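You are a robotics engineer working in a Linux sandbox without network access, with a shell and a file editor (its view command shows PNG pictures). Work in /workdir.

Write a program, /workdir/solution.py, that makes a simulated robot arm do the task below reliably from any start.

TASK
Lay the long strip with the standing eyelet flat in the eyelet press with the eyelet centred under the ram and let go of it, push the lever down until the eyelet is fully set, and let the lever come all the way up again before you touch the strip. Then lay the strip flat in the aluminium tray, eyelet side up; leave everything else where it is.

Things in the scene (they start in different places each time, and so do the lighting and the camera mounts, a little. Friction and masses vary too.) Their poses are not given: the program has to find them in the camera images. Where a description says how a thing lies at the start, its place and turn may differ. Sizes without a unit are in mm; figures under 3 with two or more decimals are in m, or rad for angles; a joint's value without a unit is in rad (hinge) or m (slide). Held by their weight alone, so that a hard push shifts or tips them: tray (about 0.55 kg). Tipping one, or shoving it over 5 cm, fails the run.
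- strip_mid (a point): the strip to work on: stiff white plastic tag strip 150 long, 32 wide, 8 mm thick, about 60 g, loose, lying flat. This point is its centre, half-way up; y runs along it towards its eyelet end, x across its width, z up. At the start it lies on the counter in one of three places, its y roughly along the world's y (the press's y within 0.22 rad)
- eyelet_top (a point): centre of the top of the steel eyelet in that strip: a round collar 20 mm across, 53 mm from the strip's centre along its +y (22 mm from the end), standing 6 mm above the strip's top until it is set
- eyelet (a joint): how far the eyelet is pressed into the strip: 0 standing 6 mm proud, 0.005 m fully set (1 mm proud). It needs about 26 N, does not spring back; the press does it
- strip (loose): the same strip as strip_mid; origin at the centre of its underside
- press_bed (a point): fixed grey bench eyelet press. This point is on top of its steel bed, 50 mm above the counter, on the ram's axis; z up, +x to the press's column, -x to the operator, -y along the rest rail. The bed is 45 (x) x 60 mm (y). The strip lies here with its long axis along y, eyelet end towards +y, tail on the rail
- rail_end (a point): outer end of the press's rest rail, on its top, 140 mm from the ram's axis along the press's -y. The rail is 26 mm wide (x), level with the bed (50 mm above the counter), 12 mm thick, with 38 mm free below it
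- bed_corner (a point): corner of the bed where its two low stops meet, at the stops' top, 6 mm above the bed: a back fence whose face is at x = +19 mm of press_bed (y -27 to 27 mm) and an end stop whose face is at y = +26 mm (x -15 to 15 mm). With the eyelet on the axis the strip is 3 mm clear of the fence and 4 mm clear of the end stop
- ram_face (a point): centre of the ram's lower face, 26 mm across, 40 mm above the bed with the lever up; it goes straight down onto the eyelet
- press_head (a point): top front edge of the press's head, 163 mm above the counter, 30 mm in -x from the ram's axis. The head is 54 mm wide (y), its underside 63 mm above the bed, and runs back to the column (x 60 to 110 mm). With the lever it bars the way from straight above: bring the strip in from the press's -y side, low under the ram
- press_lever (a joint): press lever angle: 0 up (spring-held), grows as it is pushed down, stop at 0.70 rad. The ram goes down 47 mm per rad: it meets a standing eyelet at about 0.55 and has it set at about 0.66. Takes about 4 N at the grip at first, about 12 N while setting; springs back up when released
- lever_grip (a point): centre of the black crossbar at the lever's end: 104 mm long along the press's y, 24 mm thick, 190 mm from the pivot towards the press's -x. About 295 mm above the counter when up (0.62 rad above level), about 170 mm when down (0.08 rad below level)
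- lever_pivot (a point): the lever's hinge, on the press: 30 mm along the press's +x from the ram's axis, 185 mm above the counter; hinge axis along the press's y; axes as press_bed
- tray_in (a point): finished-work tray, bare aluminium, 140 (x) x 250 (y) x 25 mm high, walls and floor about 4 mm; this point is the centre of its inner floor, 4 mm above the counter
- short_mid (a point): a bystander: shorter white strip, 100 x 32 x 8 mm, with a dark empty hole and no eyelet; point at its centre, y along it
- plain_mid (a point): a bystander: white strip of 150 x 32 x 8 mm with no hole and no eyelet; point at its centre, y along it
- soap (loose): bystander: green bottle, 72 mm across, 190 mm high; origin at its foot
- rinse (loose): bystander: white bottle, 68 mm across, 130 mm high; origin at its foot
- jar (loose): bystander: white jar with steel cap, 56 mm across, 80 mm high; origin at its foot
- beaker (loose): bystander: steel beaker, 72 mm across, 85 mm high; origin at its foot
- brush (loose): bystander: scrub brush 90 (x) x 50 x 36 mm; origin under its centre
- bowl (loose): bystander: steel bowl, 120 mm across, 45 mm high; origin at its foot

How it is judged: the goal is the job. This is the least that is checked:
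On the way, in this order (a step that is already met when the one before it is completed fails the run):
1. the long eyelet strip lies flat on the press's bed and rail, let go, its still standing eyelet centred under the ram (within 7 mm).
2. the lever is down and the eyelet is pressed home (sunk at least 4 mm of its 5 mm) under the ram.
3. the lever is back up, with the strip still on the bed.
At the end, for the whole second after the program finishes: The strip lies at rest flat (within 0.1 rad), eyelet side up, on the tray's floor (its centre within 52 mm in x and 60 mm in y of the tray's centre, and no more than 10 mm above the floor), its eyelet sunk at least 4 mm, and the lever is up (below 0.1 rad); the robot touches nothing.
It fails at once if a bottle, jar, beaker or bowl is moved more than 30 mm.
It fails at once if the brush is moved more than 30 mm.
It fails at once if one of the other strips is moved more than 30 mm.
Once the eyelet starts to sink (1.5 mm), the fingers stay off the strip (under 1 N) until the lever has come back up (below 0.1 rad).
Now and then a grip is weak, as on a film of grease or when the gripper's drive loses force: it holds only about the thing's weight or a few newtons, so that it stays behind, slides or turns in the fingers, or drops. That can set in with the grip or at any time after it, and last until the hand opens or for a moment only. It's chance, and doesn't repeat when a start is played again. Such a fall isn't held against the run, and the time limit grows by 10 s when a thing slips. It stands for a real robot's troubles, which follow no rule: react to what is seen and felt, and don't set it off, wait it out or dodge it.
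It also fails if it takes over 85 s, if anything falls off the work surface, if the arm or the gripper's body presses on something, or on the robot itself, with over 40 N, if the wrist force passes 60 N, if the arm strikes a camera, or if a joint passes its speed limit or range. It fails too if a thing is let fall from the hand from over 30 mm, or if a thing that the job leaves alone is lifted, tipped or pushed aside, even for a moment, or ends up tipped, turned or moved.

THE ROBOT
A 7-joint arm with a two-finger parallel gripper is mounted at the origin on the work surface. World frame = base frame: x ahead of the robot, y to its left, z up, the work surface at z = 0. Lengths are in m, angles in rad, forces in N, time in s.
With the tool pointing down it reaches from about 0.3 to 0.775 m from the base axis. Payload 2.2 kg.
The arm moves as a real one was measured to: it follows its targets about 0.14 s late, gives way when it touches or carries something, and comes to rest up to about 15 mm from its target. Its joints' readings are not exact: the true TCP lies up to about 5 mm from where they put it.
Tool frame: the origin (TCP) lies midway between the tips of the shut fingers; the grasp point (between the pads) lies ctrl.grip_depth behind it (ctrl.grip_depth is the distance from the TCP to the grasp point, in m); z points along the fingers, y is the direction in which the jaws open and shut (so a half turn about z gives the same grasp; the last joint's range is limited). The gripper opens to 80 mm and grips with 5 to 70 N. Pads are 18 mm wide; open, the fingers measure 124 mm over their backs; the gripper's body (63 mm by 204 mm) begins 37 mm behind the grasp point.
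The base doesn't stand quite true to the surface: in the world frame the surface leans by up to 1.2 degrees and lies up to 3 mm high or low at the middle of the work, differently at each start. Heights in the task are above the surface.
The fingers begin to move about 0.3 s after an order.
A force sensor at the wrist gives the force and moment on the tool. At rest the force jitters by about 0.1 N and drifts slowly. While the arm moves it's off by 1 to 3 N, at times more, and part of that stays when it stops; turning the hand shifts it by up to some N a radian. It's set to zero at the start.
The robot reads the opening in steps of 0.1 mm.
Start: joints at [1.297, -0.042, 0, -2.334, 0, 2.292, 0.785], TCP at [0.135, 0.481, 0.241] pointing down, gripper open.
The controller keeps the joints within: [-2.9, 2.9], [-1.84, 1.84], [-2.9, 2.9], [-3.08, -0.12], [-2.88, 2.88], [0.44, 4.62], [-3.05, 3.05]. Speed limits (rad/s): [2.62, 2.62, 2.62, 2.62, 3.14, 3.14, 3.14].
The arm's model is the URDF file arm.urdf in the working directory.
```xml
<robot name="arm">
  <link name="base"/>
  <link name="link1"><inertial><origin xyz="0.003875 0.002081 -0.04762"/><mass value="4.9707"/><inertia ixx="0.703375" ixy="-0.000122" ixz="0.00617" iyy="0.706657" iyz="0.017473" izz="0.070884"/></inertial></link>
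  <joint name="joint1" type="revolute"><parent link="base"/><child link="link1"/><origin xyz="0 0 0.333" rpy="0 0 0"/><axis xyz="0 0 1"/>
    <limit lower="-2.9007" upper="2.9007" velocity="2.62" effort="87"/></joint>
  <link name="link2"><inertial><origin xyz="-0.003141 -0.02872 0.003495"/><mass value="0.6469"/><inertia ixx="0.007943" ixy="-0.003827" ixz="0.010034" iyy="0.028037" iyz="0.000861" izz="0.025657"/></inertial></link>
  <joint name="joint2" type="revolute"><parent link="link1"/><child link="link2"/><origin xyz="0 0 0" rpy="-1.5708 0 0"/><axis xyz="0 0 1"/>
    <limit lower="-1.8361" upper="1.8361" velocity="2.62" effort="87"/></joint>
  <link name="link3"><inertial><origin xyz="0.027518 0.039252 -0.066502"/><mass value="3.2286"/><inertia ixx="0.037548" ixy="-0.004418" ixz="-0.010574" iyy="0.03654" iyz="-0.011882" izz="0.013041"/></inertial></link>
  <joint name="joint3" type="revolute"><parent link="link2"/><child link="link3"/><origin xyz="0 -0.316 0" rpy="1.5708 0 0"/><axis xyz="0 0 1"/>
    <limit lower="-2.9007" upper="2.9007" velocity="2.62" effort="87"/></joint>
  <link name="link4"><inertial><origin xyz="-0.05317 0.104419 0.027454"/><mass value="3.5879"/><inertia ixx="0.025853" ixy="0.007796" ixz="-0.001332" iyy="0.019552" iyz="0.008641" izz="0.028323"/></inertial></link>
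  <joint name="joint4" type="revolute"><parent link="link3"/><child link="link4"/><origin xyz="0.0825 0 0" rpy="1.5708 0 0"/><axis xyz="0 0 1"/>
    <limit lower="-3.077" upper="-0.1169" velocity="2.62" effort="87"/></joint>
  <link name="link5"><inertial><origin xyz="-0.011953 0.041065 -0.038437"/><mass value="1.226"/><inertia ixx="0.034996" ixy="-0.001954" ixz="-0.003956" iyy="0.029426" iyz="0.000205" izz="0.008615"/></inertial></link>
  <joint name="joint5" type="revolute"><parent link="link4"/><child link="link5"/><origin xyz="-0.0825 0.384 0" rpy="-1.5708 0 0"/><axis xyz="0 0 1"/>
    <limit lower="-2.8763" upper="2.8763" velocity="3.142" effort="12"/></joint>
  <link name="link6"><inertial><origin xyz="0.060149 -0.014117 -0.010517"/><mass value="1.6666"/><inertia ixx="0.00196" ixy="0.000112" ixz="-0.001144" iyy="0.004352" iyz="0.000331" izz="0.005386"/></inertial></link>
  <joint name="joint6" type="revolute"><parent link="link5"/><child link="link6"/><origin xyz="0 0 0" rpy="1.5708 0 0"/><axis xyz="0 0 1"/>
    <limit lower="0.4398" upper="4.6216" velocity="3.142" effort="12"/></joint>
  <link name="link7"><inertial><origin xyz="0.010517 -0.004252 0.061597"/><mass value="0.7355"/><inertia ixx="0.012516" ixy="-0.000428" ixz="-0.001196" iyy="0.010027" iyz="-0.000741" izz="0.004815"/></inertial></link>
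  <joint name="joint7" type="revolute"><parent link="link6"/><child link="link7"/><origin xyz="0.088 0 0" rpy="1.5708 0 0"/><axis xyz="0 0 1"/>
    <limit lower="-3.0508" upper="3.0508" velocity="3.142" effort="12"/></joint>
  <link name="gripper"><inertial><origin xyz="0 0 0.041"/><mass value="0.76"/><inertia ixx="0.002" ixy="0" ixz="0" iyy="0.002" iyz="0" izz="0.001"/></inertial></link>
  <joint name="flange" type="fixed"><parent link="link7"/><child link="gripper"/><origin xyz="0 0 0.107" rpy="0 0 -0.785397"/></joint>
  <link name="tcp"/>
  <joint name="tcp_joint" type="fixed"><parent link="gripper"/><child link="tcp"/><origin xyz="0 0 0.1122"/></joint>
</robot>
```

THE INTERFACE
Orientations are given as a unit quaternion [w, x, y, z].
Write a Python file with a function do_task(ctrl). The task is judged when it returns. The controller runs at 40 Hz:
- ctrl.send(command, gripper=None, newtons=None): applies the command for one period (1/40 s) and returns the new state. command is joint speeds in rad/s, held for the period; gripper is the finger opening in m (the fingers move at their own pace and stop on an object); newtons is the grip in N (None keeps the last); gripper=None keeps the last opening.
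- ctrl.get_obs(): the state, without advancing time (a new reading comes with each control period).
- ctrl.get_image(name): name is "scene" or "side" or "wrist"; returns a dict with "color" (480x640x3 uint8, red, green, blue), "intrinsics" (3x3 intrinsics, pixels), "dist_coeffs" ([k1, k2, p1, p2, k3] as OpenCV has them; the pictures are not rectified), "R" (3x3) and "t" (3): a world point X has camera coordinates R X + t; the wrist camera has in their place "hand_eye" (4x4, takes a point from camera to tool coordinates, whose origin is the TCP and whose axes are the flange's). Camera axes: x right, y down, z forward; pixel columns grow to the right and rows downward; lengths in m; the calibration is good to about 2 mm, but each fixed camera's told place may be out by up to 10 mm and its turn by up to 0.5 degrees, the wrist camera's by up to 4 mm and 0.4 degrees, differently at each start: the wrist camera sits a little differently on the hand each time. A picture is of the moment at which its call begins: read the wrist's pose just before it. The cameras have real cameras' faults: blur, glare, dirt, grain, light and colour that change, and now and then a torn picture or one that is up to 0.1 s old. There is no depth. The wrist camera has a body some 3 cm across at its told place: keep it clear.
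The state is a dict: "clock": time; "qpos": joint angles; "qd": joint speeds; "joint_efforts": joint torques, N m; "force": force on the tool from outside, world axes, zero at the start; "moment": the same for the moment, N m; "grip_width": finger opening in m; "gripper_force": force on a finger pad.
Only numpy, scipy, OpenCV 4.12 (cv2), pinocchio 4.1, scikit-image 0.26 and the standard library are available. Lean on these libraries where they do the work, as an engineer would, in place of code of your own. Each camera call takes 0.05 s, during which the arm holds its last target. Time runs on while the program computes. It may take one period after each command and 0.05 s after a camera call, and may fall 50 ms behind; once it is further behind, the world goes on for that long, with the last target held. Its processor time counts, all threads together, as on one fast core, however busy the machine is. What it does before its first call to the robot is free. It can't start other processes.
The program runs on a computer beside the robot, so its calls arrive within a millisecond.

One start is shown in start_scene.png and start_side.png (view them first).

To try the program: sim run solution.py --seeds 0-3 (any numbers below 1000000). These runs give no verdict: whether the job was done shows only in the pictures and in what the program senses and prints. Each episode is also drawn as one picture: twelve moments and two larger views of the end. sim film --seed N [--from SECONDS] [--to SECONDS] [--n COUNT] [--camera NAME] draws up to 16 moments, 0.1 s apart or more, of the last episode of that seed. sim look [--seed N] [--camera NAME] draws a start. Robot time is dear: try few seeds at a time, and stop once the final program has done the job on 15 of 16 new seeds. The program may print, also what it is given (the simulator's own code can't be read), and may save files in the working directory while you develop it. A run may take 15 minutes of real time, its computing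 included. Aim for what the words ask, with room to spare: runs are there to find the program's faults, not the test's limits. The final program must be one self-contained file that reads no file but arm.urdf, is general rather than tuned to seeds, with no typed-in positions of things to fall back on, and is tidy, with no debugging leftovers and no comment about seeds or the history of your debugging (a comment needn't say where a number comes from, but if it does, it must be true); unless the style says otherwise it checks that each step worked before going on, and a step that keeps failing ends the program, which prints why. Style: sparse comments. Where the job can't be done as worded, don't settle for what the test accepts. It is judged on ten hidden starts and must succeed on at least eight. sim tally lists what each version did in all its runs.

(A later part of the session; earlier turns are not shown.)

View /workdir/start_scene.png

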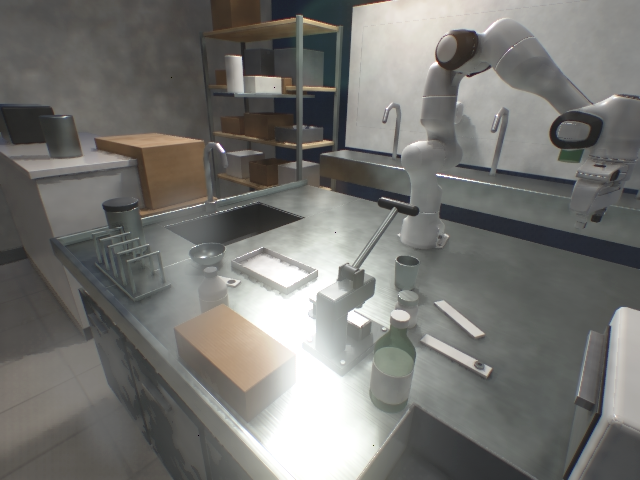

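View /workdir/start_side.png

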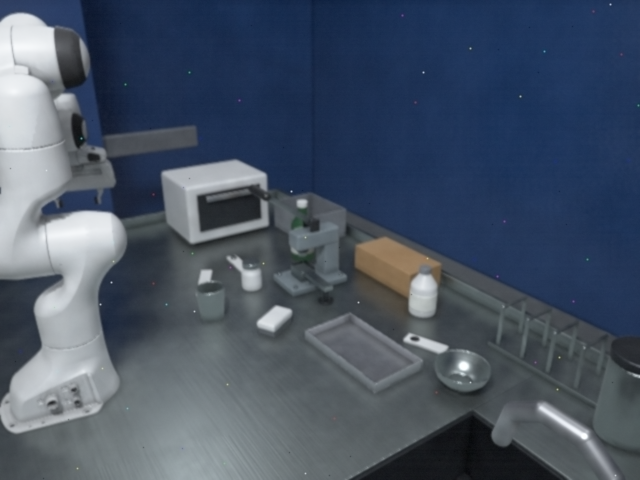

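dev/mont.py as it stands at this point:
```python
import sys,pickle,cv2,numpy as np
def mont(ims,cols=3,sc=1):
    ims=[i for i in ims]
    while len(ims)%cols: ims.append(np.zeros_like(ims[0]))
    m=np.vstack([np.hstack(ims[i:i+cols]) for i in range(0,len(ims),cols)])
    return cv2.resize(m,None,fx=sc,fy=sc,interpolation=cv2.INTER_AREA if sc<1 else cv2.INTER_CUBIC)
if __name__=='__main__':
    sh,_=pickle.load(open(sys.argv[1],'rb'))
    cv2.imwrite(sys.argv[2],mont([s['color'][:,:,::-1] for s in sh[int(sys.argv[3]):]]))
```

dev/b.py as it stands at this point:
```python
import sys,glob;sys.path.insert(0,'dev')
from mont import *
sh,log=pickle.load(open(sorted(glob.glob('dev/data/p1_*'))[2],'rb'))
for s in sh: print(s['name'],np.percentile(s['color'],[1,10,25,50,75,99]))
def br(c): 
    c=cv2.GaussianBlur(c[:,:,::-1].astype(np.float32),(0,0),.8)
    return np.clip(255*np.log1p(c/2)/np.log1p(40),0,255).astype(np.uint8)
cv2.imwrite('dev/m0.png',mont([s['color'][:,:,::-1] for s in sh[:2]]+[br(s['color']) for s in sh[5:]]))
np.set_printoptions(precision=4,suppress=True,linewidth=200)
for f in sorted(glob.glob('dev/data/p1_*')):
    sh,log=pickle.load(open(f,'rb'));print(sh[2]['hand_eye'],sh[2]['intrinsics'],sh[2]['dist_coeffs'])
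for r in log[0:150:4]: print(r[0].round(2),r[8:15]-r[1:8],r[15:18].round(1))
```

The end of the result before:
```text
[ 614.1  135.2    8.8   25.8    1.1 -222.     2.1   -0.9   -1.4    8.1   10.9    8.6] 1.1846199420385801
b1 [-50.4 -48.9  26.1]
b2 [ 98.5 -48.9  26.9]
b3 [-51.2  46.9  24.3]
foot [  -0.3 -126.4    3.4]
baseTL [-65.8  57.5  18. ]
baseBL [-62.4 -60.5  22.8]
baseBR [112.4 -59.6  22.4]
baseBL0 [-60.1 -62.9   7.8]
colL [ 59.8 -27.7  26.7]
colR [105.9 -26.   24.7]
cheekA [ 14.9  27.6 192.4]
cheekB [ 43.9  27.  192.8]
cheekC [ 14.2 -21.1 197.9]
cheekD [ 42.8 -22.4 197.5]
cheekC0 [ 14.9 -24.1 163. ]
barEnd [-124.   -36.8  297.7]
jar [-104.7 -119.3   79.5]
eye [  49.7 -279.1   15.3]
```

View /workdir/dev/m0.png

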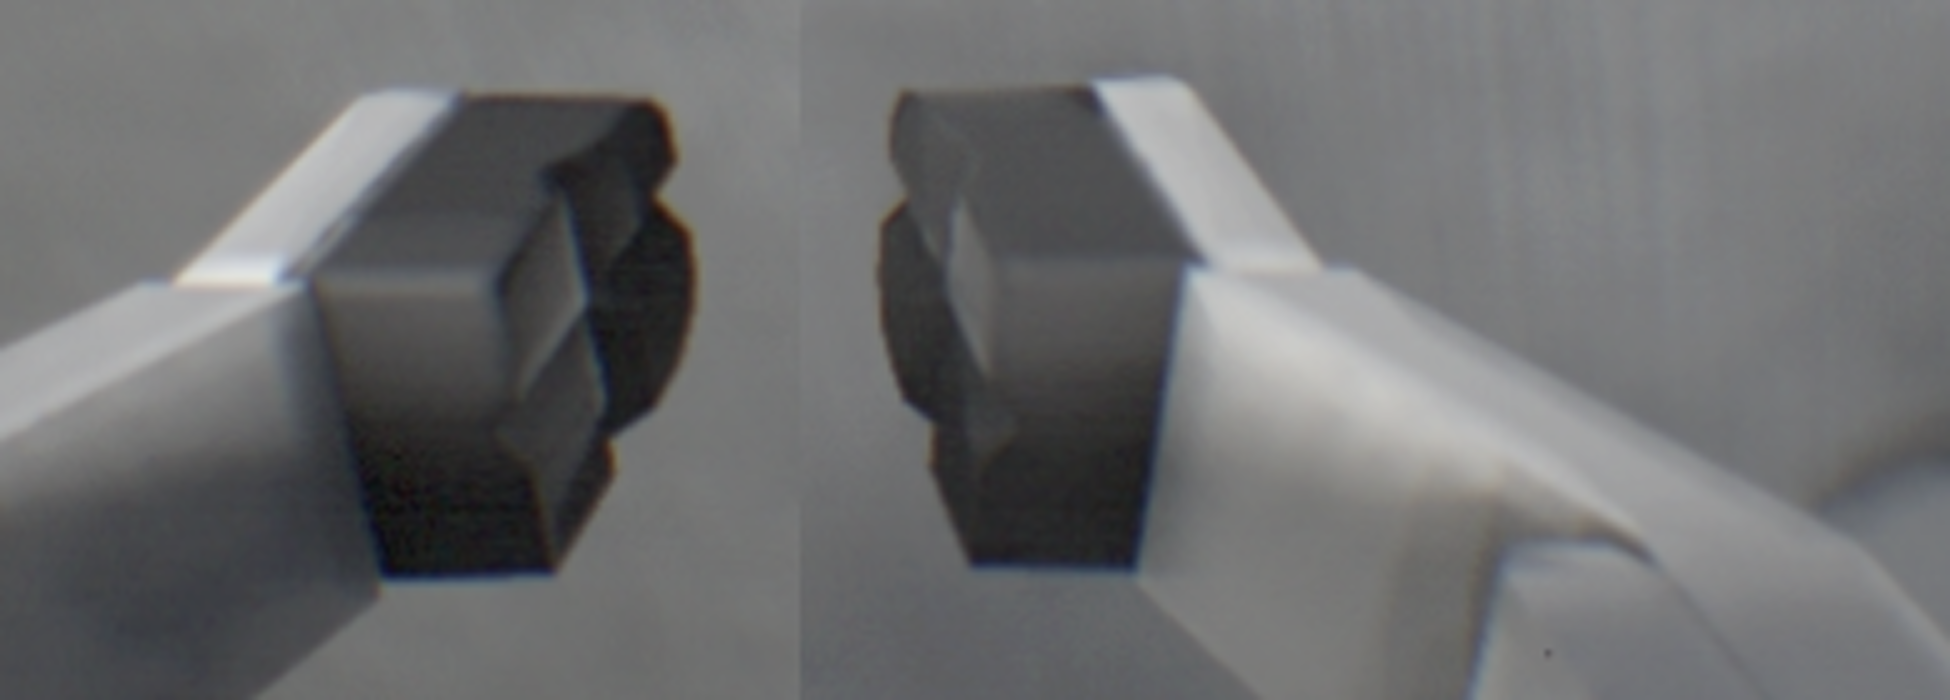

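```bash
cd /workdir; cat > dev/vision.py <<'E'
import cv2
import numpy as np
import pinocchio as pin
from scipy import fft, ndimage
from scipy.spatial.transform import Rotation

MM = 1e-3


# ---------------------------------------------------------------- geometry

def pose(p=(0, 0, 0), yaw=0.0):
    T = np.eye(4)
    T[:3, :3] = pin.exp3(np.array([0.0, 0.0, yaw]))
    T[:3, 3] = p
    return T


def apply(T, points):
    return np.asarray(points) @ T[:3, :3].T + T[:3, 3]


def inv(T):
    return np.linalg.inv(T)


def yaw_of(T):
    return np.arctan2(T[1, 0], T[0, 0])


def unit(v):
    return v / (np.linalg.norm(v, axis=-1, keepdims=True) + 1e-12)


# ---------------------------------------------------------------- edge models

class Shape:
    """The edges of a thing, and the boxes that hide them, in its own frame. Arguments are in mm."""

    def __init__(self, step=7):
        self.step = step
        self.rows = np.zeros((0, 8))
        self.solids = []

    def _add(self, points, tangents, radius, weight):
        n = len(points)
        rows = np.c_[points * MM, np.broadcast_to(unit(tangents), (n, 3)), np.full(n, radius * MM), np.full(n, weight)]
        self.rows = np.vstack([self.rows, rows])
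        return self

    def line(self, a, b, weight=1.0, radius=0.0):
        a, b = np.array(a, float), np.array(b, float)
        n = max(1, round(np.linalg.norm(b - a) / self.step))
        return self._add(a + np.outer((np.arange(n) + 0.5) / n, b - a), b - a, radius, weight)

    def path(self, corners, weight=1.0):
        for a, b in zip(corners, corners[1:]):
            self.line(a, b, weight)
        return self

    def rect(self, x0, x1, y0, y1, z, weight=1.0):
        return self.path([(x0, y0, z), (x1, y0, z), (x1, y1, z), (x0, y1, z), (x0, y0, z)], weight)

    def ring(self, x, y, z, r, weight=1.0, arc=(0, 2)):
        span = np.pi * (arc[1] - arc[0])
        n = max(round(1.3 * span), round(span * r / self.step))
        a = np.pi * arc[0] + span * (np.arange(n) + 0.5) / n
        c, s = np.cos(a), np.sin(a)
        return self._add(np.c_[x + r * c, y + r * s, np.full(n, z)], np.c_[-s, c, np.zeros(n)], 0, weight)

    def bar(self, a, b, r, weight=1.0):
        return self.line(a, b, weight, r).line(a, b, weight, -r)

    def solid(self, x0, x1, y0, y1, z0, z1):
        self.solids.append(np.array([[x0, y0, z0], [x1, y1, z1]]) * MM)
        return self

    def outline(self, eye):
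        """Points, tangents and weights of the edges that can be seen from eye."""
        points, tangents = self.rows[:, :3], self.rows[:, 3:6]
        points = points + self.rows[:, 6:7] * unit(np.cross(tangents, points - eye))
        seen = np.ones(len(points), bool)
        for low, high in self.solids:
            ends = (np.array([low + 0.4 * MM, high - 0.4 * MM])[:, None] - eye) / (points - eye + 1e-12)
            near, far = ends.min(0).max(1), ends.max(0).min(1)
            seen &= ~((near < far) & (near < 1) & (far > 0))
        return points[seen], tangents[seen], self.rows[seen, 7]


BED, STRIP_THICK, EYELET_Y = 0.050, 0.008, 0.053
PIVOT, LEVER_LENGTH, LEVER_RISE, BAR_RADIUS = np.array([0.030, 0, 0.185]), 0.190, 0.62, 0.012


def bar_centre(angle):
    return PIVOT + LEVER_LENGTH * np.array([-np.cos(LEVER_RISE - angle), 0, np.sin(LEVER_RISE - angle)])


def add_lever(shape, weight):
    x, _, z = centre = bar_centre(0) / MM
    shape.bar((x, -40, z), (x, 40, z), 12, weight)
    shape.ring(x, 40, z, 12, weight, (0, 1)).ring(x, -40, z, 12, weight, (1, 2))
    return shape.bar(0.85 * PIVOT / MM + 0.15 * centre, 0.1 * PIVOT / MM + 0.9 * centre, 7, weight / 2)


def press_shape(loaded=False):
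    """Origin on the counter, under the ram. When loaded, the strip hides the bed and most of the rail."""
    s = Shape()
    s.solid(-65, 115, -62, 62, 0, 21).rect(-65, 115, -62, 62, 21, 0.4)
    for x in (-51, 100):
        s.ring(x, -48, 26, 6).ring(x, 48, 26, 6)
    s.solid(-22.5, 22.5, -30, 30, 21, 50).solid(-13, 13, -140, -30, 38, 50)
    if loaded:
        s.solid(-17, 17, -130, 24, 50, 58)
    s.path([(-22.5, 30, 50), (-22.5, -30, 50), (-13, -30, 50), (-13, -140, 50)])
    s.path([(22.5, -30, 50), (13, -30, 50), (13, -140, 50)])
    s.line((-13, -140, 50), (13, -140, 50), 2).ring(0, -126, 4, 21)
    s.solid(-30, 110, -27, 27, 113, 163).rect(-30, 110, -27, 27, 162, 0.4).line((-28, -27, 114), (60, -27, 114), 0.4)
    s.solid(60, 110, -27, 27, 21, 113).line((60, -26, 25), (60, -26, 110), 0.4)
    s.solid(14, 44, -25, 25, 163, 197).solid(-12, 12, -12, 12, 90, 113)
    return add_lever(s, 0.6)


def strip_shape(half=75, eyelet=None):
    """eyelet is the collar's height over the strip, in mm."""
    s = Shape(6).solid(-16, 16, -half, half, 0, 8)
    for side in (-1, 1):
        s.line((16 * side, -half, 8), (16 * side, half, 8)).line((-15, half * side, 8), (15, half * side, 8), 2)
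    return s if eyelet is None else s.ring(0, 53, 8 + eyelet, 10, 0.7)


def vessel_shape(rings, walls):
    s = Shape(9)
    for z, r, weight in rings:
        s.ring(0, 0, z, r, weight)
    for z0, z1, r in walls:
        s.bar((0, 0, z0), (0, 0, z1), r).solid(-0.8 * r, 0.8 * r, -0.8 * r, 0.8 * r, z0 + 1, z1 - 1)
    return s


def finger_shape(opening):
    """In the tool frame."""
    s = Shape(2.5)
    for side in (-1, 1):
        def at(x, y, z):
            return x, side * (opening / MM / 2 + y), z
        s.path([at(*p) for p in FINGER_A]).path([at(*p) for p in FINGER_B])
    return s


FINGER_A = [(9, 1, 0), (9, 13.5, 0), (9, 14.5, -17)]
FINGER_B = [(9, 9.3, 0), (9, 8.7, -17), (-9, 8.7, -17), (-9, 1.5, -17)]
PRESS, LOADED_PRESS, LEVER = press_shape(), press_shape(True), add_lever(Shape(), 1)
TRAY = Shape().rect(-70, 70, -125, 125, 25).rect(-66, 66, -121, 121, 25)
BRUSH = Shape().rect(-44, 44, -24, 24, 34)
# name: (edges, radius, height)
VESSELS = {
    "soap": (vessel_shape([(190, 17, 2), (0, 36, 0.5)], [(0, 125, 36)]), 0.036, 0.190),
    "rinse": (vessel_shape([(130, 16, 2), (0, 34, 0.5)], [(0, 80, 34)]), 0.034, 0.130),
    "beaker": (vessel_shape([(85, 36, 1), (85, 33, 1)], [(0, 85, 33)]), 0.036, 0.085),
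    "jar": (vessel_shape([(80, 26, 1.5), (0, 28, 0.5)], [(0, 65, 28)]), 0.028, 0.080),
    "bowl": (vessel_shape([(45, 60, 1), (45, 57, 1)], []), 0.060, 0.045),
}


# ---------------------------------------------------------------- pictures

class View:
    """A rectified wrist picture, with its contrast gradient and the pose it was taken from."""

    def __init__(self, picture, tool, opening, hand_eye):
        self.K, self.tool, self.opening = picture["intrinsics"], tool, opening
        grey = picture["color"].astype(np.float32) @ np.float32([0.3, 0.45, 0.25])
        self.grey = cv2.GaussianBlur(cv2.undistort(grey, self.K, picture["dist_coeffs"]), (0, 0), 1.0)
        self.floor = 0.1 * float(self.grey.mean()) + 3.0
        level = cv2.blur(cv2.blur(self.grey, (13, 13)), (13, 13)) + self.floor
        self.gradient = cv2.merge([cv2.Sobel(self.grey, -1, 1 - k, k, scale=1 / 8) / level for k in (0, 1)])
        self.mount(hand_eye)

    def mount(self, hand_eye, mask_hand=True):
        self.camera = self.tool @ hand_eye
        self.valid = np.zeros(self.grey.shape, np.uint8)
        self.valid[4:-4, 4:-4] = 1
        if not mask_hand:
            return
        gap = self.opening / MM / 2
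        blocks = [[(x, side * (gap + y), z) for x in (-11, 11) for y, z in profile] for side in (-1, 1)
                  for profile in ([(-1, 1), (16, 1), (-1, -19), (17, -19)], [(8, -17), (18, -17), (8, -46), (28, -46)])]
        blocks.append([(x, y, -45) for x in (0, 20) for y in (-100, 100)])
        for block in blocks:
            uv, _ = self.project(apply(self.tool, np.array(block) * MM))
            cv2.fillConvexPoly(self.valid, cv2.convexHull(uv.astype(np.int32)), 0)

    def project(self, points):
        local = (points - self.camera[:3, 3]) @ self.camera[:3, :3]
        depth = np.maximum(local[..., 2:], 0.01)
        return local[..., :2] / depth * np.diag(self.K)[:2] + self.K[:2, 2], local

    def sample(self, image, uv, mode=cv2.INTER_LINEAR):
        values = cv2.remap(image, uv.reshape(len(uv), -1, 2).astype(np.float32), None, mode)
        return values.reshape(uv.shape[:-1] + image.shape[2:])

    def sees(self, uv):
        return self.sample(self.valid, uv, cv2.INTER_NEAREST) > 0

    def edges(self, shape, T, reach):
        """Edge strength across each visible model point, from -reach to reach pixels."""
        points, tangents, weights = shape.outline(apply(inv(T), self.camera[:3, 3]))
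        points, tangents = apply(T, points), tangents @ T[:3, :3].T
        uv, local = self.project(points)
        keep = self.sees(uv) & (local[:, 2] > 0.03) if len(uv) else np.zeros(0, bool)
        if not keep.any():
            return None
        points, tangents, weights, uv, local = (a[keep] for a in (points, tangents, weights, uv, local))
        along = unit(self.project(points + MM * tangents)[0] - uv)
        normal = along[:, ::-1] * [-1, 1]
        grid = (uv[:, None, None] + np.arange(-reach, reach + 1)[:, None, None] * normal[:, None, None]
                + np.array([-2.0, 0, 2])[:, None] * along[:, None, None])
        gradient = self.sample(self.gradient, grid).mean(2)
        across, lengthwise = (np.abs(np.einsum("nkd,nd->nk", gradient, d)) for d in (normal, along))
        strength = across * across / (np.hypot(across, 2 * lengthwise) + 1e-6)
        pull = normal * np.diag(self.K)[:2] / local[:, 2:]
        pull = np.c_[pull, -(pull * local[:, :2]).sum(1) / local[:, 2]] @ self.camera[:3, :3].T
        return points, weights, strength * self.sees(grid[:, :, 1]), pull


EDGE = 0.025


def saturate(strength):
    return strength ** 2 / (strength ** 2 + EDGE ** 2)


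def edge_peaks(strength, reach):
    """Offset (pixels) and strength of the best ridge in each row, the nearer ones preferred."""
    offsets = np.arange(1 - reach, reach)
    left, mid, right = strength[:, :-2], strength[:, 1:-1], strength[:, 2:]
    ridge = mid * ((mid >= left) & (mid > right))
    k = np.argmax(np.sqrt(ridge) * np.exp(-1.5 * (offsets / reach) ** 2), 1)
    left, mid, right, ridge = (a[np.arange(len(k)), k] for a in (left, mid, right, ridge))
    return offsets[k] + np.clip(0.5 * (right - left) / (2 * mid - left - right + 1e-9), -0.5, 0.5), ridge


def fit(shape, T, views, spread, reaches=(8, 6, 4, 3, 3), prior=None, pivot=(0, 0, 0)):
    """Pull a model onto the pictures' edges. spread: how far it may shift and turn from prior, along its own axes."""
    prior = T if prior is None else prior
    spread = np.maximum(spread, 1e-6)
    for reach in reaches:
        found = [e for e in (view.edges(shape, T, reach) for view in views) if e is not None]
        if not found:
            break
        points, weights, strength, pull = map(np.concatenate, zip(*found))
        offset, ridge = edge_peaks(strength, reach)
        pull = pull @ T[:3, :3]
        J = np.c_[pull, np.cross(apply(inv(T), points) - pivot, pull)]
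        back = inv(T) @ prior
        back = np.r_[apply(back, pivot) - pivot, pin.log3(back[:3, :3])]
        step = np.zeros(6)
        for scale in (reach, reach / 2, reach / 3, reach / 4):
            w = 0.25 * weights * saturate(ridge) / (1 + ((offset - J @ step) / scale) ** 2) ** 2
            step = np.linalg.solve(J.T @ (J * w[:, None]) + np.diag(spread ** -2), J.T @ (w * offset) + back / spread ** 2)
        change = np.eye(4)
        change[:3, :3] = pin.exp3(step[3:])
        change[:3, 3] = step[:3] + pivot - change[:3, :3] @ pivot
        T = T @ change
    return T


def support(shape, T, views):
    """The share of a model's visible edges that the pictures bear out."""
    found = [e for e in (view.edges(shape, T, 4) for view in views) if e is not None]
    if not found:
        return 0.0
    _, weights, strength, _ = map(np.concatenate, zip(*found))
    offset, ridge = edge_peaks(strength, 4)
    return float(weights @ (saturate(ridge) * np.exp(-(offset / 2) ** 2)) / (weights.sum() + 0.3 * shape.rows[:, 7].sum()))


class EdgeMaps:
    """Edge directions of several views, laid on level planes over the workspace, to search for things in."""
    CELL, CORNER, SIZE = 0.003, np.array([0.10, -0.62]), (432, 270)

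    def __init__(self, views):
        self.views, self.planes = views, {}

    def plane(self, z):
        if z not in self.planes:
            grid = np.array([[self.CELL, 0, self.CORNER[0]], [0, self.CELL, self.CORNER[1]], [0, 0, z], [0, 0, 1]])
            total, count = np.zeros(self.SIZE, np.complex64), np.zeros(self.SIZE, np.float32)
            for view in self.views:
                H = view.K @ inv(view.camera)[:3] @ grid
                grey, valid = (cv2.warpPerspective(a, H, self.SIZE[::-1], flags=cv2.INTER_LINEAR | cv2.WARP_INVERSE_MAP)
                               for a in (view.grey, view.valid))
                valid = cv2.erode(valid, None)
                tone = np.log(grey + view.floor)
                gx, gy = (cv2.Sobel(tone, -1, 1 - k, k, scale=1 / 8) for k in (0, 1))
                total += (gx + 1j * gy) ** 2 * (valid / (gx * gx + gy * gy + (2 * EDGE) ** 2))
                count += valid
            field = (total / (count + 0.7)).view(np.float32).reshape(*self.SIZE, 2)
            field = cv2.GaussianBlur(field, (0, 0), 0.7) - cv2.blur(field, (11, 11))
            self.planes[z] = fft.fft2(field.view(np.complex64)[..., 0])
        return self.planes[z]

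    def search(self, shape, levels, yaws, count):
        """The best placements of a model, judged by its level edges at the given heights."""
        points, tangents, weights = shape.outline(np.array([0, -0.05, 0.6]))
        layers = [(z, (np.abs(points[:, 2] - z) < 0.006) & (np.abs(tangents[:, 2]) < 0.1)) for z in levels]
        scores = []
        for yaw in yaws:
            cells = np.rint(apply(pose(yaw=yaw), points) / self.CELL).astype(int)
            phase = -weights * np.exp(2j * (np.arctan2(tangents[:, 1], tangents[:, 0]) + yaw))
            spectrum = 0
            for z, k in layers:
                template = np.zeros(self.SIZE, np.complex64)
                np.add.at(template, (cells[k, 1], cells[k, 0]), phase[k])
                spectrum = spectrum + self.plane(z) * fft.fft2(template).conj()
            scores.append(fft.ifft2(spectrum).real)
        best, turn = np.max(scores, 0), np.argmax(scores, 0)
        rows, cols = np.nonzero(best == ndimage.maximum_filter(best, 9))
        order = np.argsort(-best[rows, cols])[:count]
        return [pose([*(self.CORNER + self.CELL * np.array([c, r])), 0], yaws[turn[r, c]])
                for r, c in zip(rows[order], cols[order])]
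E
cat > dev/util.py <<'E'
import sys,pickle,time;sys.path.insert(0,'dev')
from mont import mont
import numpy as np,cv2
np.set_printoptions(precision=1,suppress=True,linewidth=200)
def show(V,v,items,sc=1):
    g=np.log1p(v.grey/v.floor/2);g=(255*g/g.max()).astype(np.uint8);im=cv2.cvtColor(cv2.resize(g,None,fx=sc,fy=sc,interpolation=cv2.INTER_CUBIC),cv2.COLOR_GRAY2BGR)
    m=cv2.resize(v.valid,im.shape[1::-1])==0;im[m,0]=np.minimum(255,im[m,0].astype(int)+50)
    for i,(s,T) in enumerate(items):
        p=s.outline(V.apply(V.inv(T),v.camera[:3,3]))[0];uv,l=v.project(V.apply(T,p))
        for a in uv[l[:,2]>.02]:
            if abs(a).max()<3000:cv2.circle(im,tuple((((a+.5)*sc-.5)*8).astype(int).tolist()),8,[(0,0,255),(0,255,0),(0,255,255),(255,0,255),(255,160,0)][i%5],-1,cv2.LINE_AA,3)
    return im
def p6(T):
    import pinocchio as pin
    return np.r_[T[:3,3],pin.log3(T[:3,:3])]*1e3
E
cat > dev/t1.py <<'E'
from util import *
import vision as V
from vision import *
# finger corners from one opening pair, then mean mount over the starts
ims=[];D=[]
for k in range(12):
    sh,_=pickle.load(open(f'dev/data/s{k}.pkl','rb'));H=sh[2]['hand_eye']
    vs=[View(s,np.eye(4),s['w'],H) for s in sh[2:]]
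    for v in vs:v.mount(H,False)
    S=finger_shape(.08)
    c=[pose((x,y,0)) for x in (-.003,0,.003) for y in (-.003,0,.003)]
    c=[fit(S,T,vs[1:4],[.003]*3+[0,0,0],(10,6,4),prior=np.eye(4)) for T in c];sc=[support(S,T,vs) for T in c]
    T=fit(S,c[np.argmax(sc)],vs,[.003]*3+[.005,0,.005],(5,4,3,3),prior=np.eye(4));D.append(p6(T));print(k,p6(T),round(support(S,T,vs),2),np.round(sc,2)*100)
    im=show(V,vs[3],[(S,T)],2);ims.append(np.hstack([im[660:,:320],im[660:,780:1180]]))
print(np.mean(D,0),np.std(D,0))
cv2.imwrite('dev/m0.png',mont(ims,3,.9))
E
python3 dev/t1.py
```

View /workdir/dev/m0.png

```text
0 [-1.9  2.4 -0.2 -0.5 -0.   0.7] 0.48 [22. 39. 48. 18. 21. 48.  9. 21. 16.]
1 [-1.3 -1.8  0.2  0.2 -0.  -0.1] 0.42 [40. 35. 27. 41. 42. 23. 39. 17. 16.]
2 [-2.7  1.1  0.5  1.5  0.  -0.6] 0.59 [25. 59. 59. 37. 59. 40. 21. 20. 20.]
3 [ 0.5  1.  -1.7  0.7  0.  -1.5] 0.61 [43. 40. 42. 22. 61. 61. 25. 25. 16.]
4 [-1.1 -0.3  1.8  1.   0.  -1.6] 0.43 [29. 29. 31. 31. 43. 40. 38. 38. 32.]
5 [ 2.9  1.5  1.2  2.5 -0.  -3.2] 0.55 [23. 27. 27. 28. 31. 29. 29. 53. 53.]
6 [-0.   2.2 -2.  -0.6 -0.   0.2] 0.4 [37. 39. 36. 17. 37. 39. 13. 24. 25.]
7 [-0.2 -0.6 -0.7  0.4  0.  -0.8] 0.54 [34. 41. 37. 37. 53. 24. 21. 53. 20.]
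8 [-0.9 -1.  -0.7 -1.4 -0.   0.9] 0.49 [40. 35. 30. 49. 49. 16. 15. 19. 12.]
9 [ 0.1  2.1 -1.   3.8 -0.  -4.1] 0.57 [39. 39. 33. 22. 56. 56. 17. 21. 48.]
10 [-2.4 -1.9  1.9  5.4 -0.  -6.7] 0.57 [41. 51. 30. 39. 36. 30. 33. 18. 16.]
11 [-3.2  1.5  1.7  1.8 -0.  -2.7] 0.53 [30. 54. 54. 16. 37. 34.  8. 19. 17.]
[-0.9  0.5  0.1  1.2 -0.  -1.6] [1.6 1.5 1.3 1.9 0.  2.1]
```

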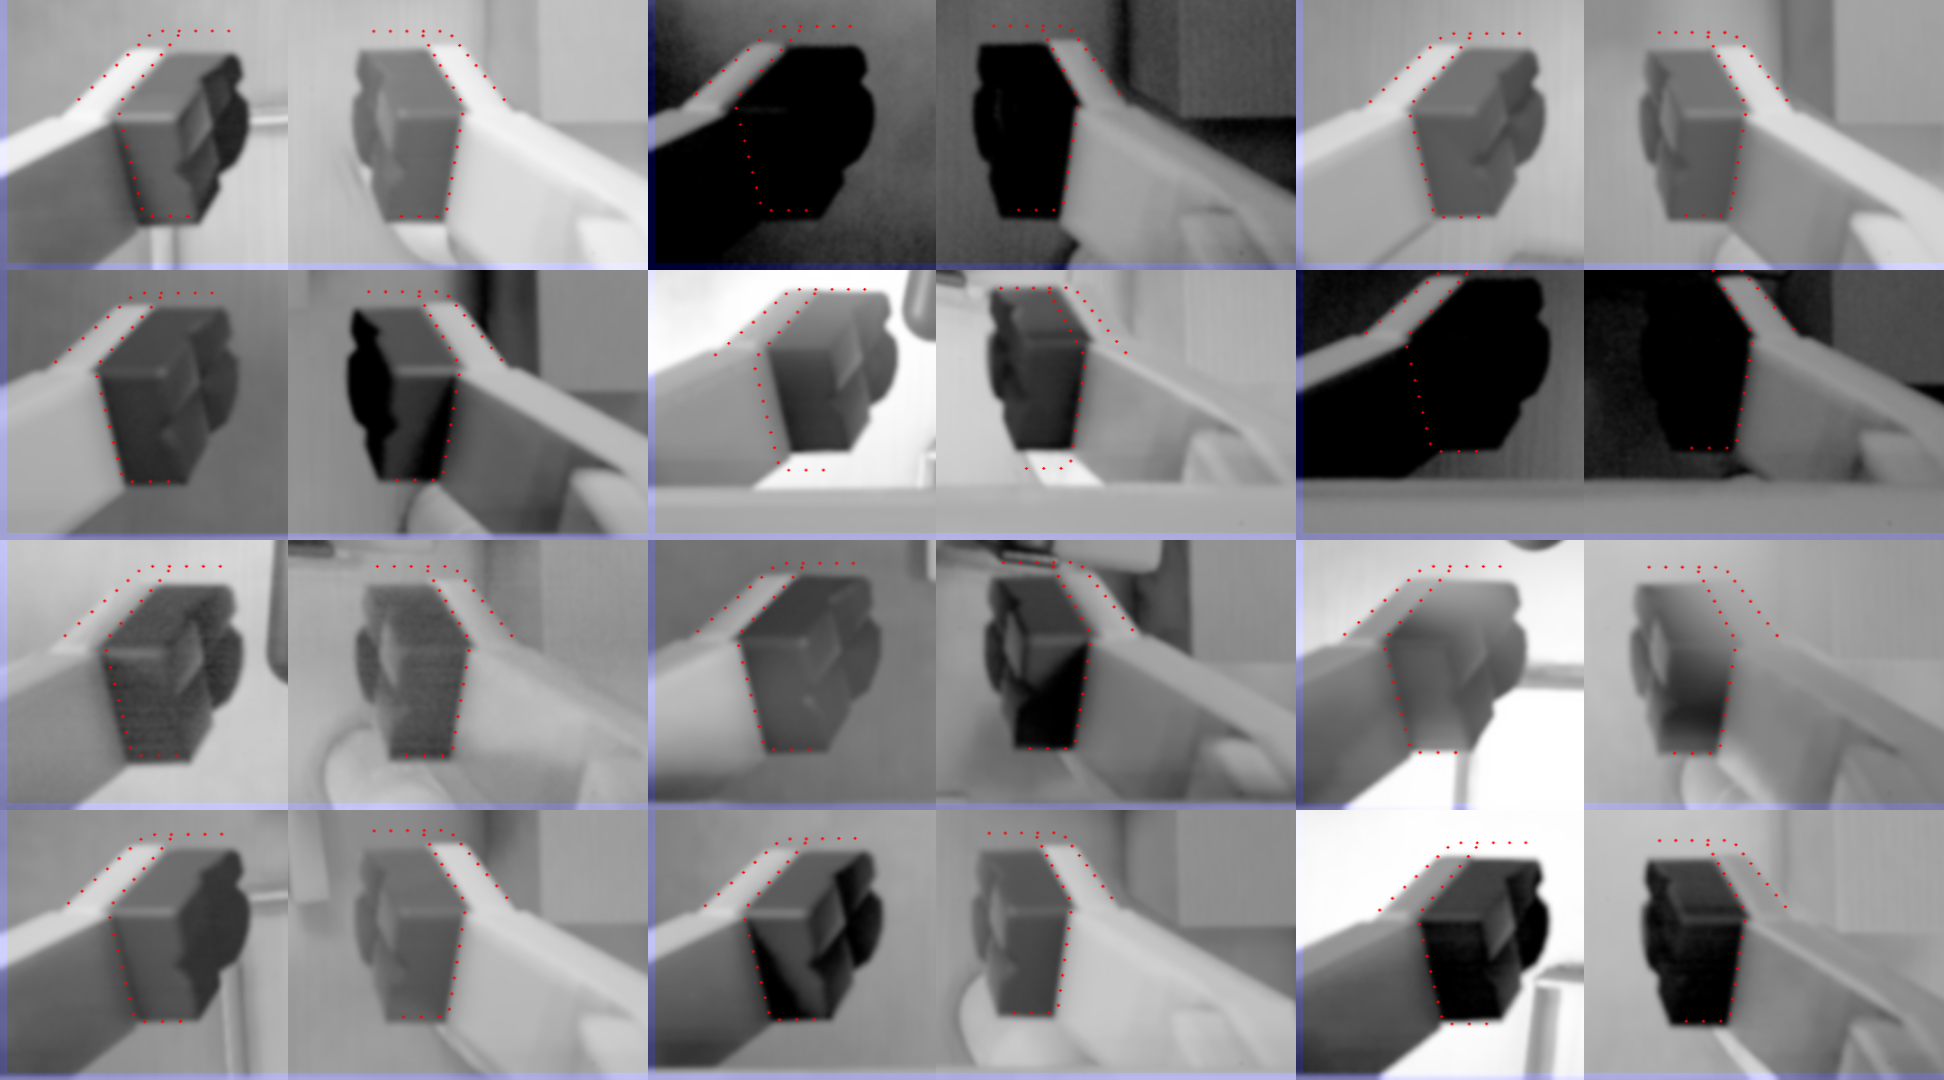

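```bash
cd /workdir; python3 - <<'E'
s=open('dev/vision.py').read()
a=s.index('def finger_shape');b=s.index('PRESS, LOADED')
s=s[:a]+'''def finger_shape(opening):
    """In the tool frame."""
    s = Shape(2.5)
    for side in (-1, 1):
        for corners in ([(7.5, 1, -2), (7.5, 13.9, -2), (8.6, 13.7, -17)],
                        [(7.5, 9.3, -2), (8.8, 8.2, -17.7), (-8.8, 7.7, -17.7), (-8.8, 0.3, -17.7), (-8.8, 0, -10)]):
            s.path([(x, side * (opening / MM / 2 + y), z) for x, y, z in corners])
    return s


'''+s[b:]
open('dev/vision.py','w').write(s)
E
sed -i 's/\[.005,0,.005\]/[.006,0,.006]/' dev/t1.py; python3 dev/t1.py
```

View /workdir/dev/m0.png

```text
0 [-0.8  2.1 -1.8  3.9 -0.  -4.6] 0.66 [39. 48. 63. 32. 63. 54. 13. 26. 18.]
1 [-0.1 -2.  -1.6  4.8  0.  -5.6] 0.52 [49. 39. 22. 49. 49. 28. 24. 21. 23.]
2 [-1.7  1.3 -0.2 -1.   0.   2.7] 0.69 [40. 68. 68. 28. 68. 68. 19. 23. 20.]
3 [ 1.6  1.1 -2.2  2.7 -0.  -2.9] 0.69 [49. 32. 44. 49. 69. 44. 19. 69. 54.]
4 [ 1.1  0.8  3.   1.9 -0.  -1.9] 0.68 [18. 28. 27. 18. 55. 29. 33. 66. 45.]
5 [ 3.9  1.8  1.2 -1.5 -0.   1.6] 0.57 [11. 18. 23. 26. 24. 25. 32. 57. 56.]
6 [ 0.9  2.  -3.4  2.3  0.  -2. ] 0.69 [35. 49. 41. 17. 49. 68. 18. 26. 31.]
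7 [ 0.9 -0.5 -1.3  0.2 -0.   0. ] 0.65 [48. 36. 34. 48. 65. 35. 26. 65. 23.]
8 [ 0.1 -0.8 -1.2 -2.6 -0.   2.3] 0.64 [40. 39. 39. 58. 62. 24. 18. 61. 15.]
9 [ 1.1  2.2 -1.5  2.6  0.  -4.2] 0.67 [24. 44. 43. 30. 44. 67. 18. 23. 67.]
10 [-1.4 -1.5  1.   3.3 -0.  -1.7] 0.68 [66. 66. 30. 66. 66. 30. 37. 43. 24.]
11 [-2.5  1.7  1.  -2.  -0.   1.8] 0.68 [32. 68. 68. 32. 40. 68. 10. 38. 24.]
[ 0.3  0.7 -0.6  1.2 -0.  -1.2] [1.7 1.4 1.7 2.4 0.  2.7]
```

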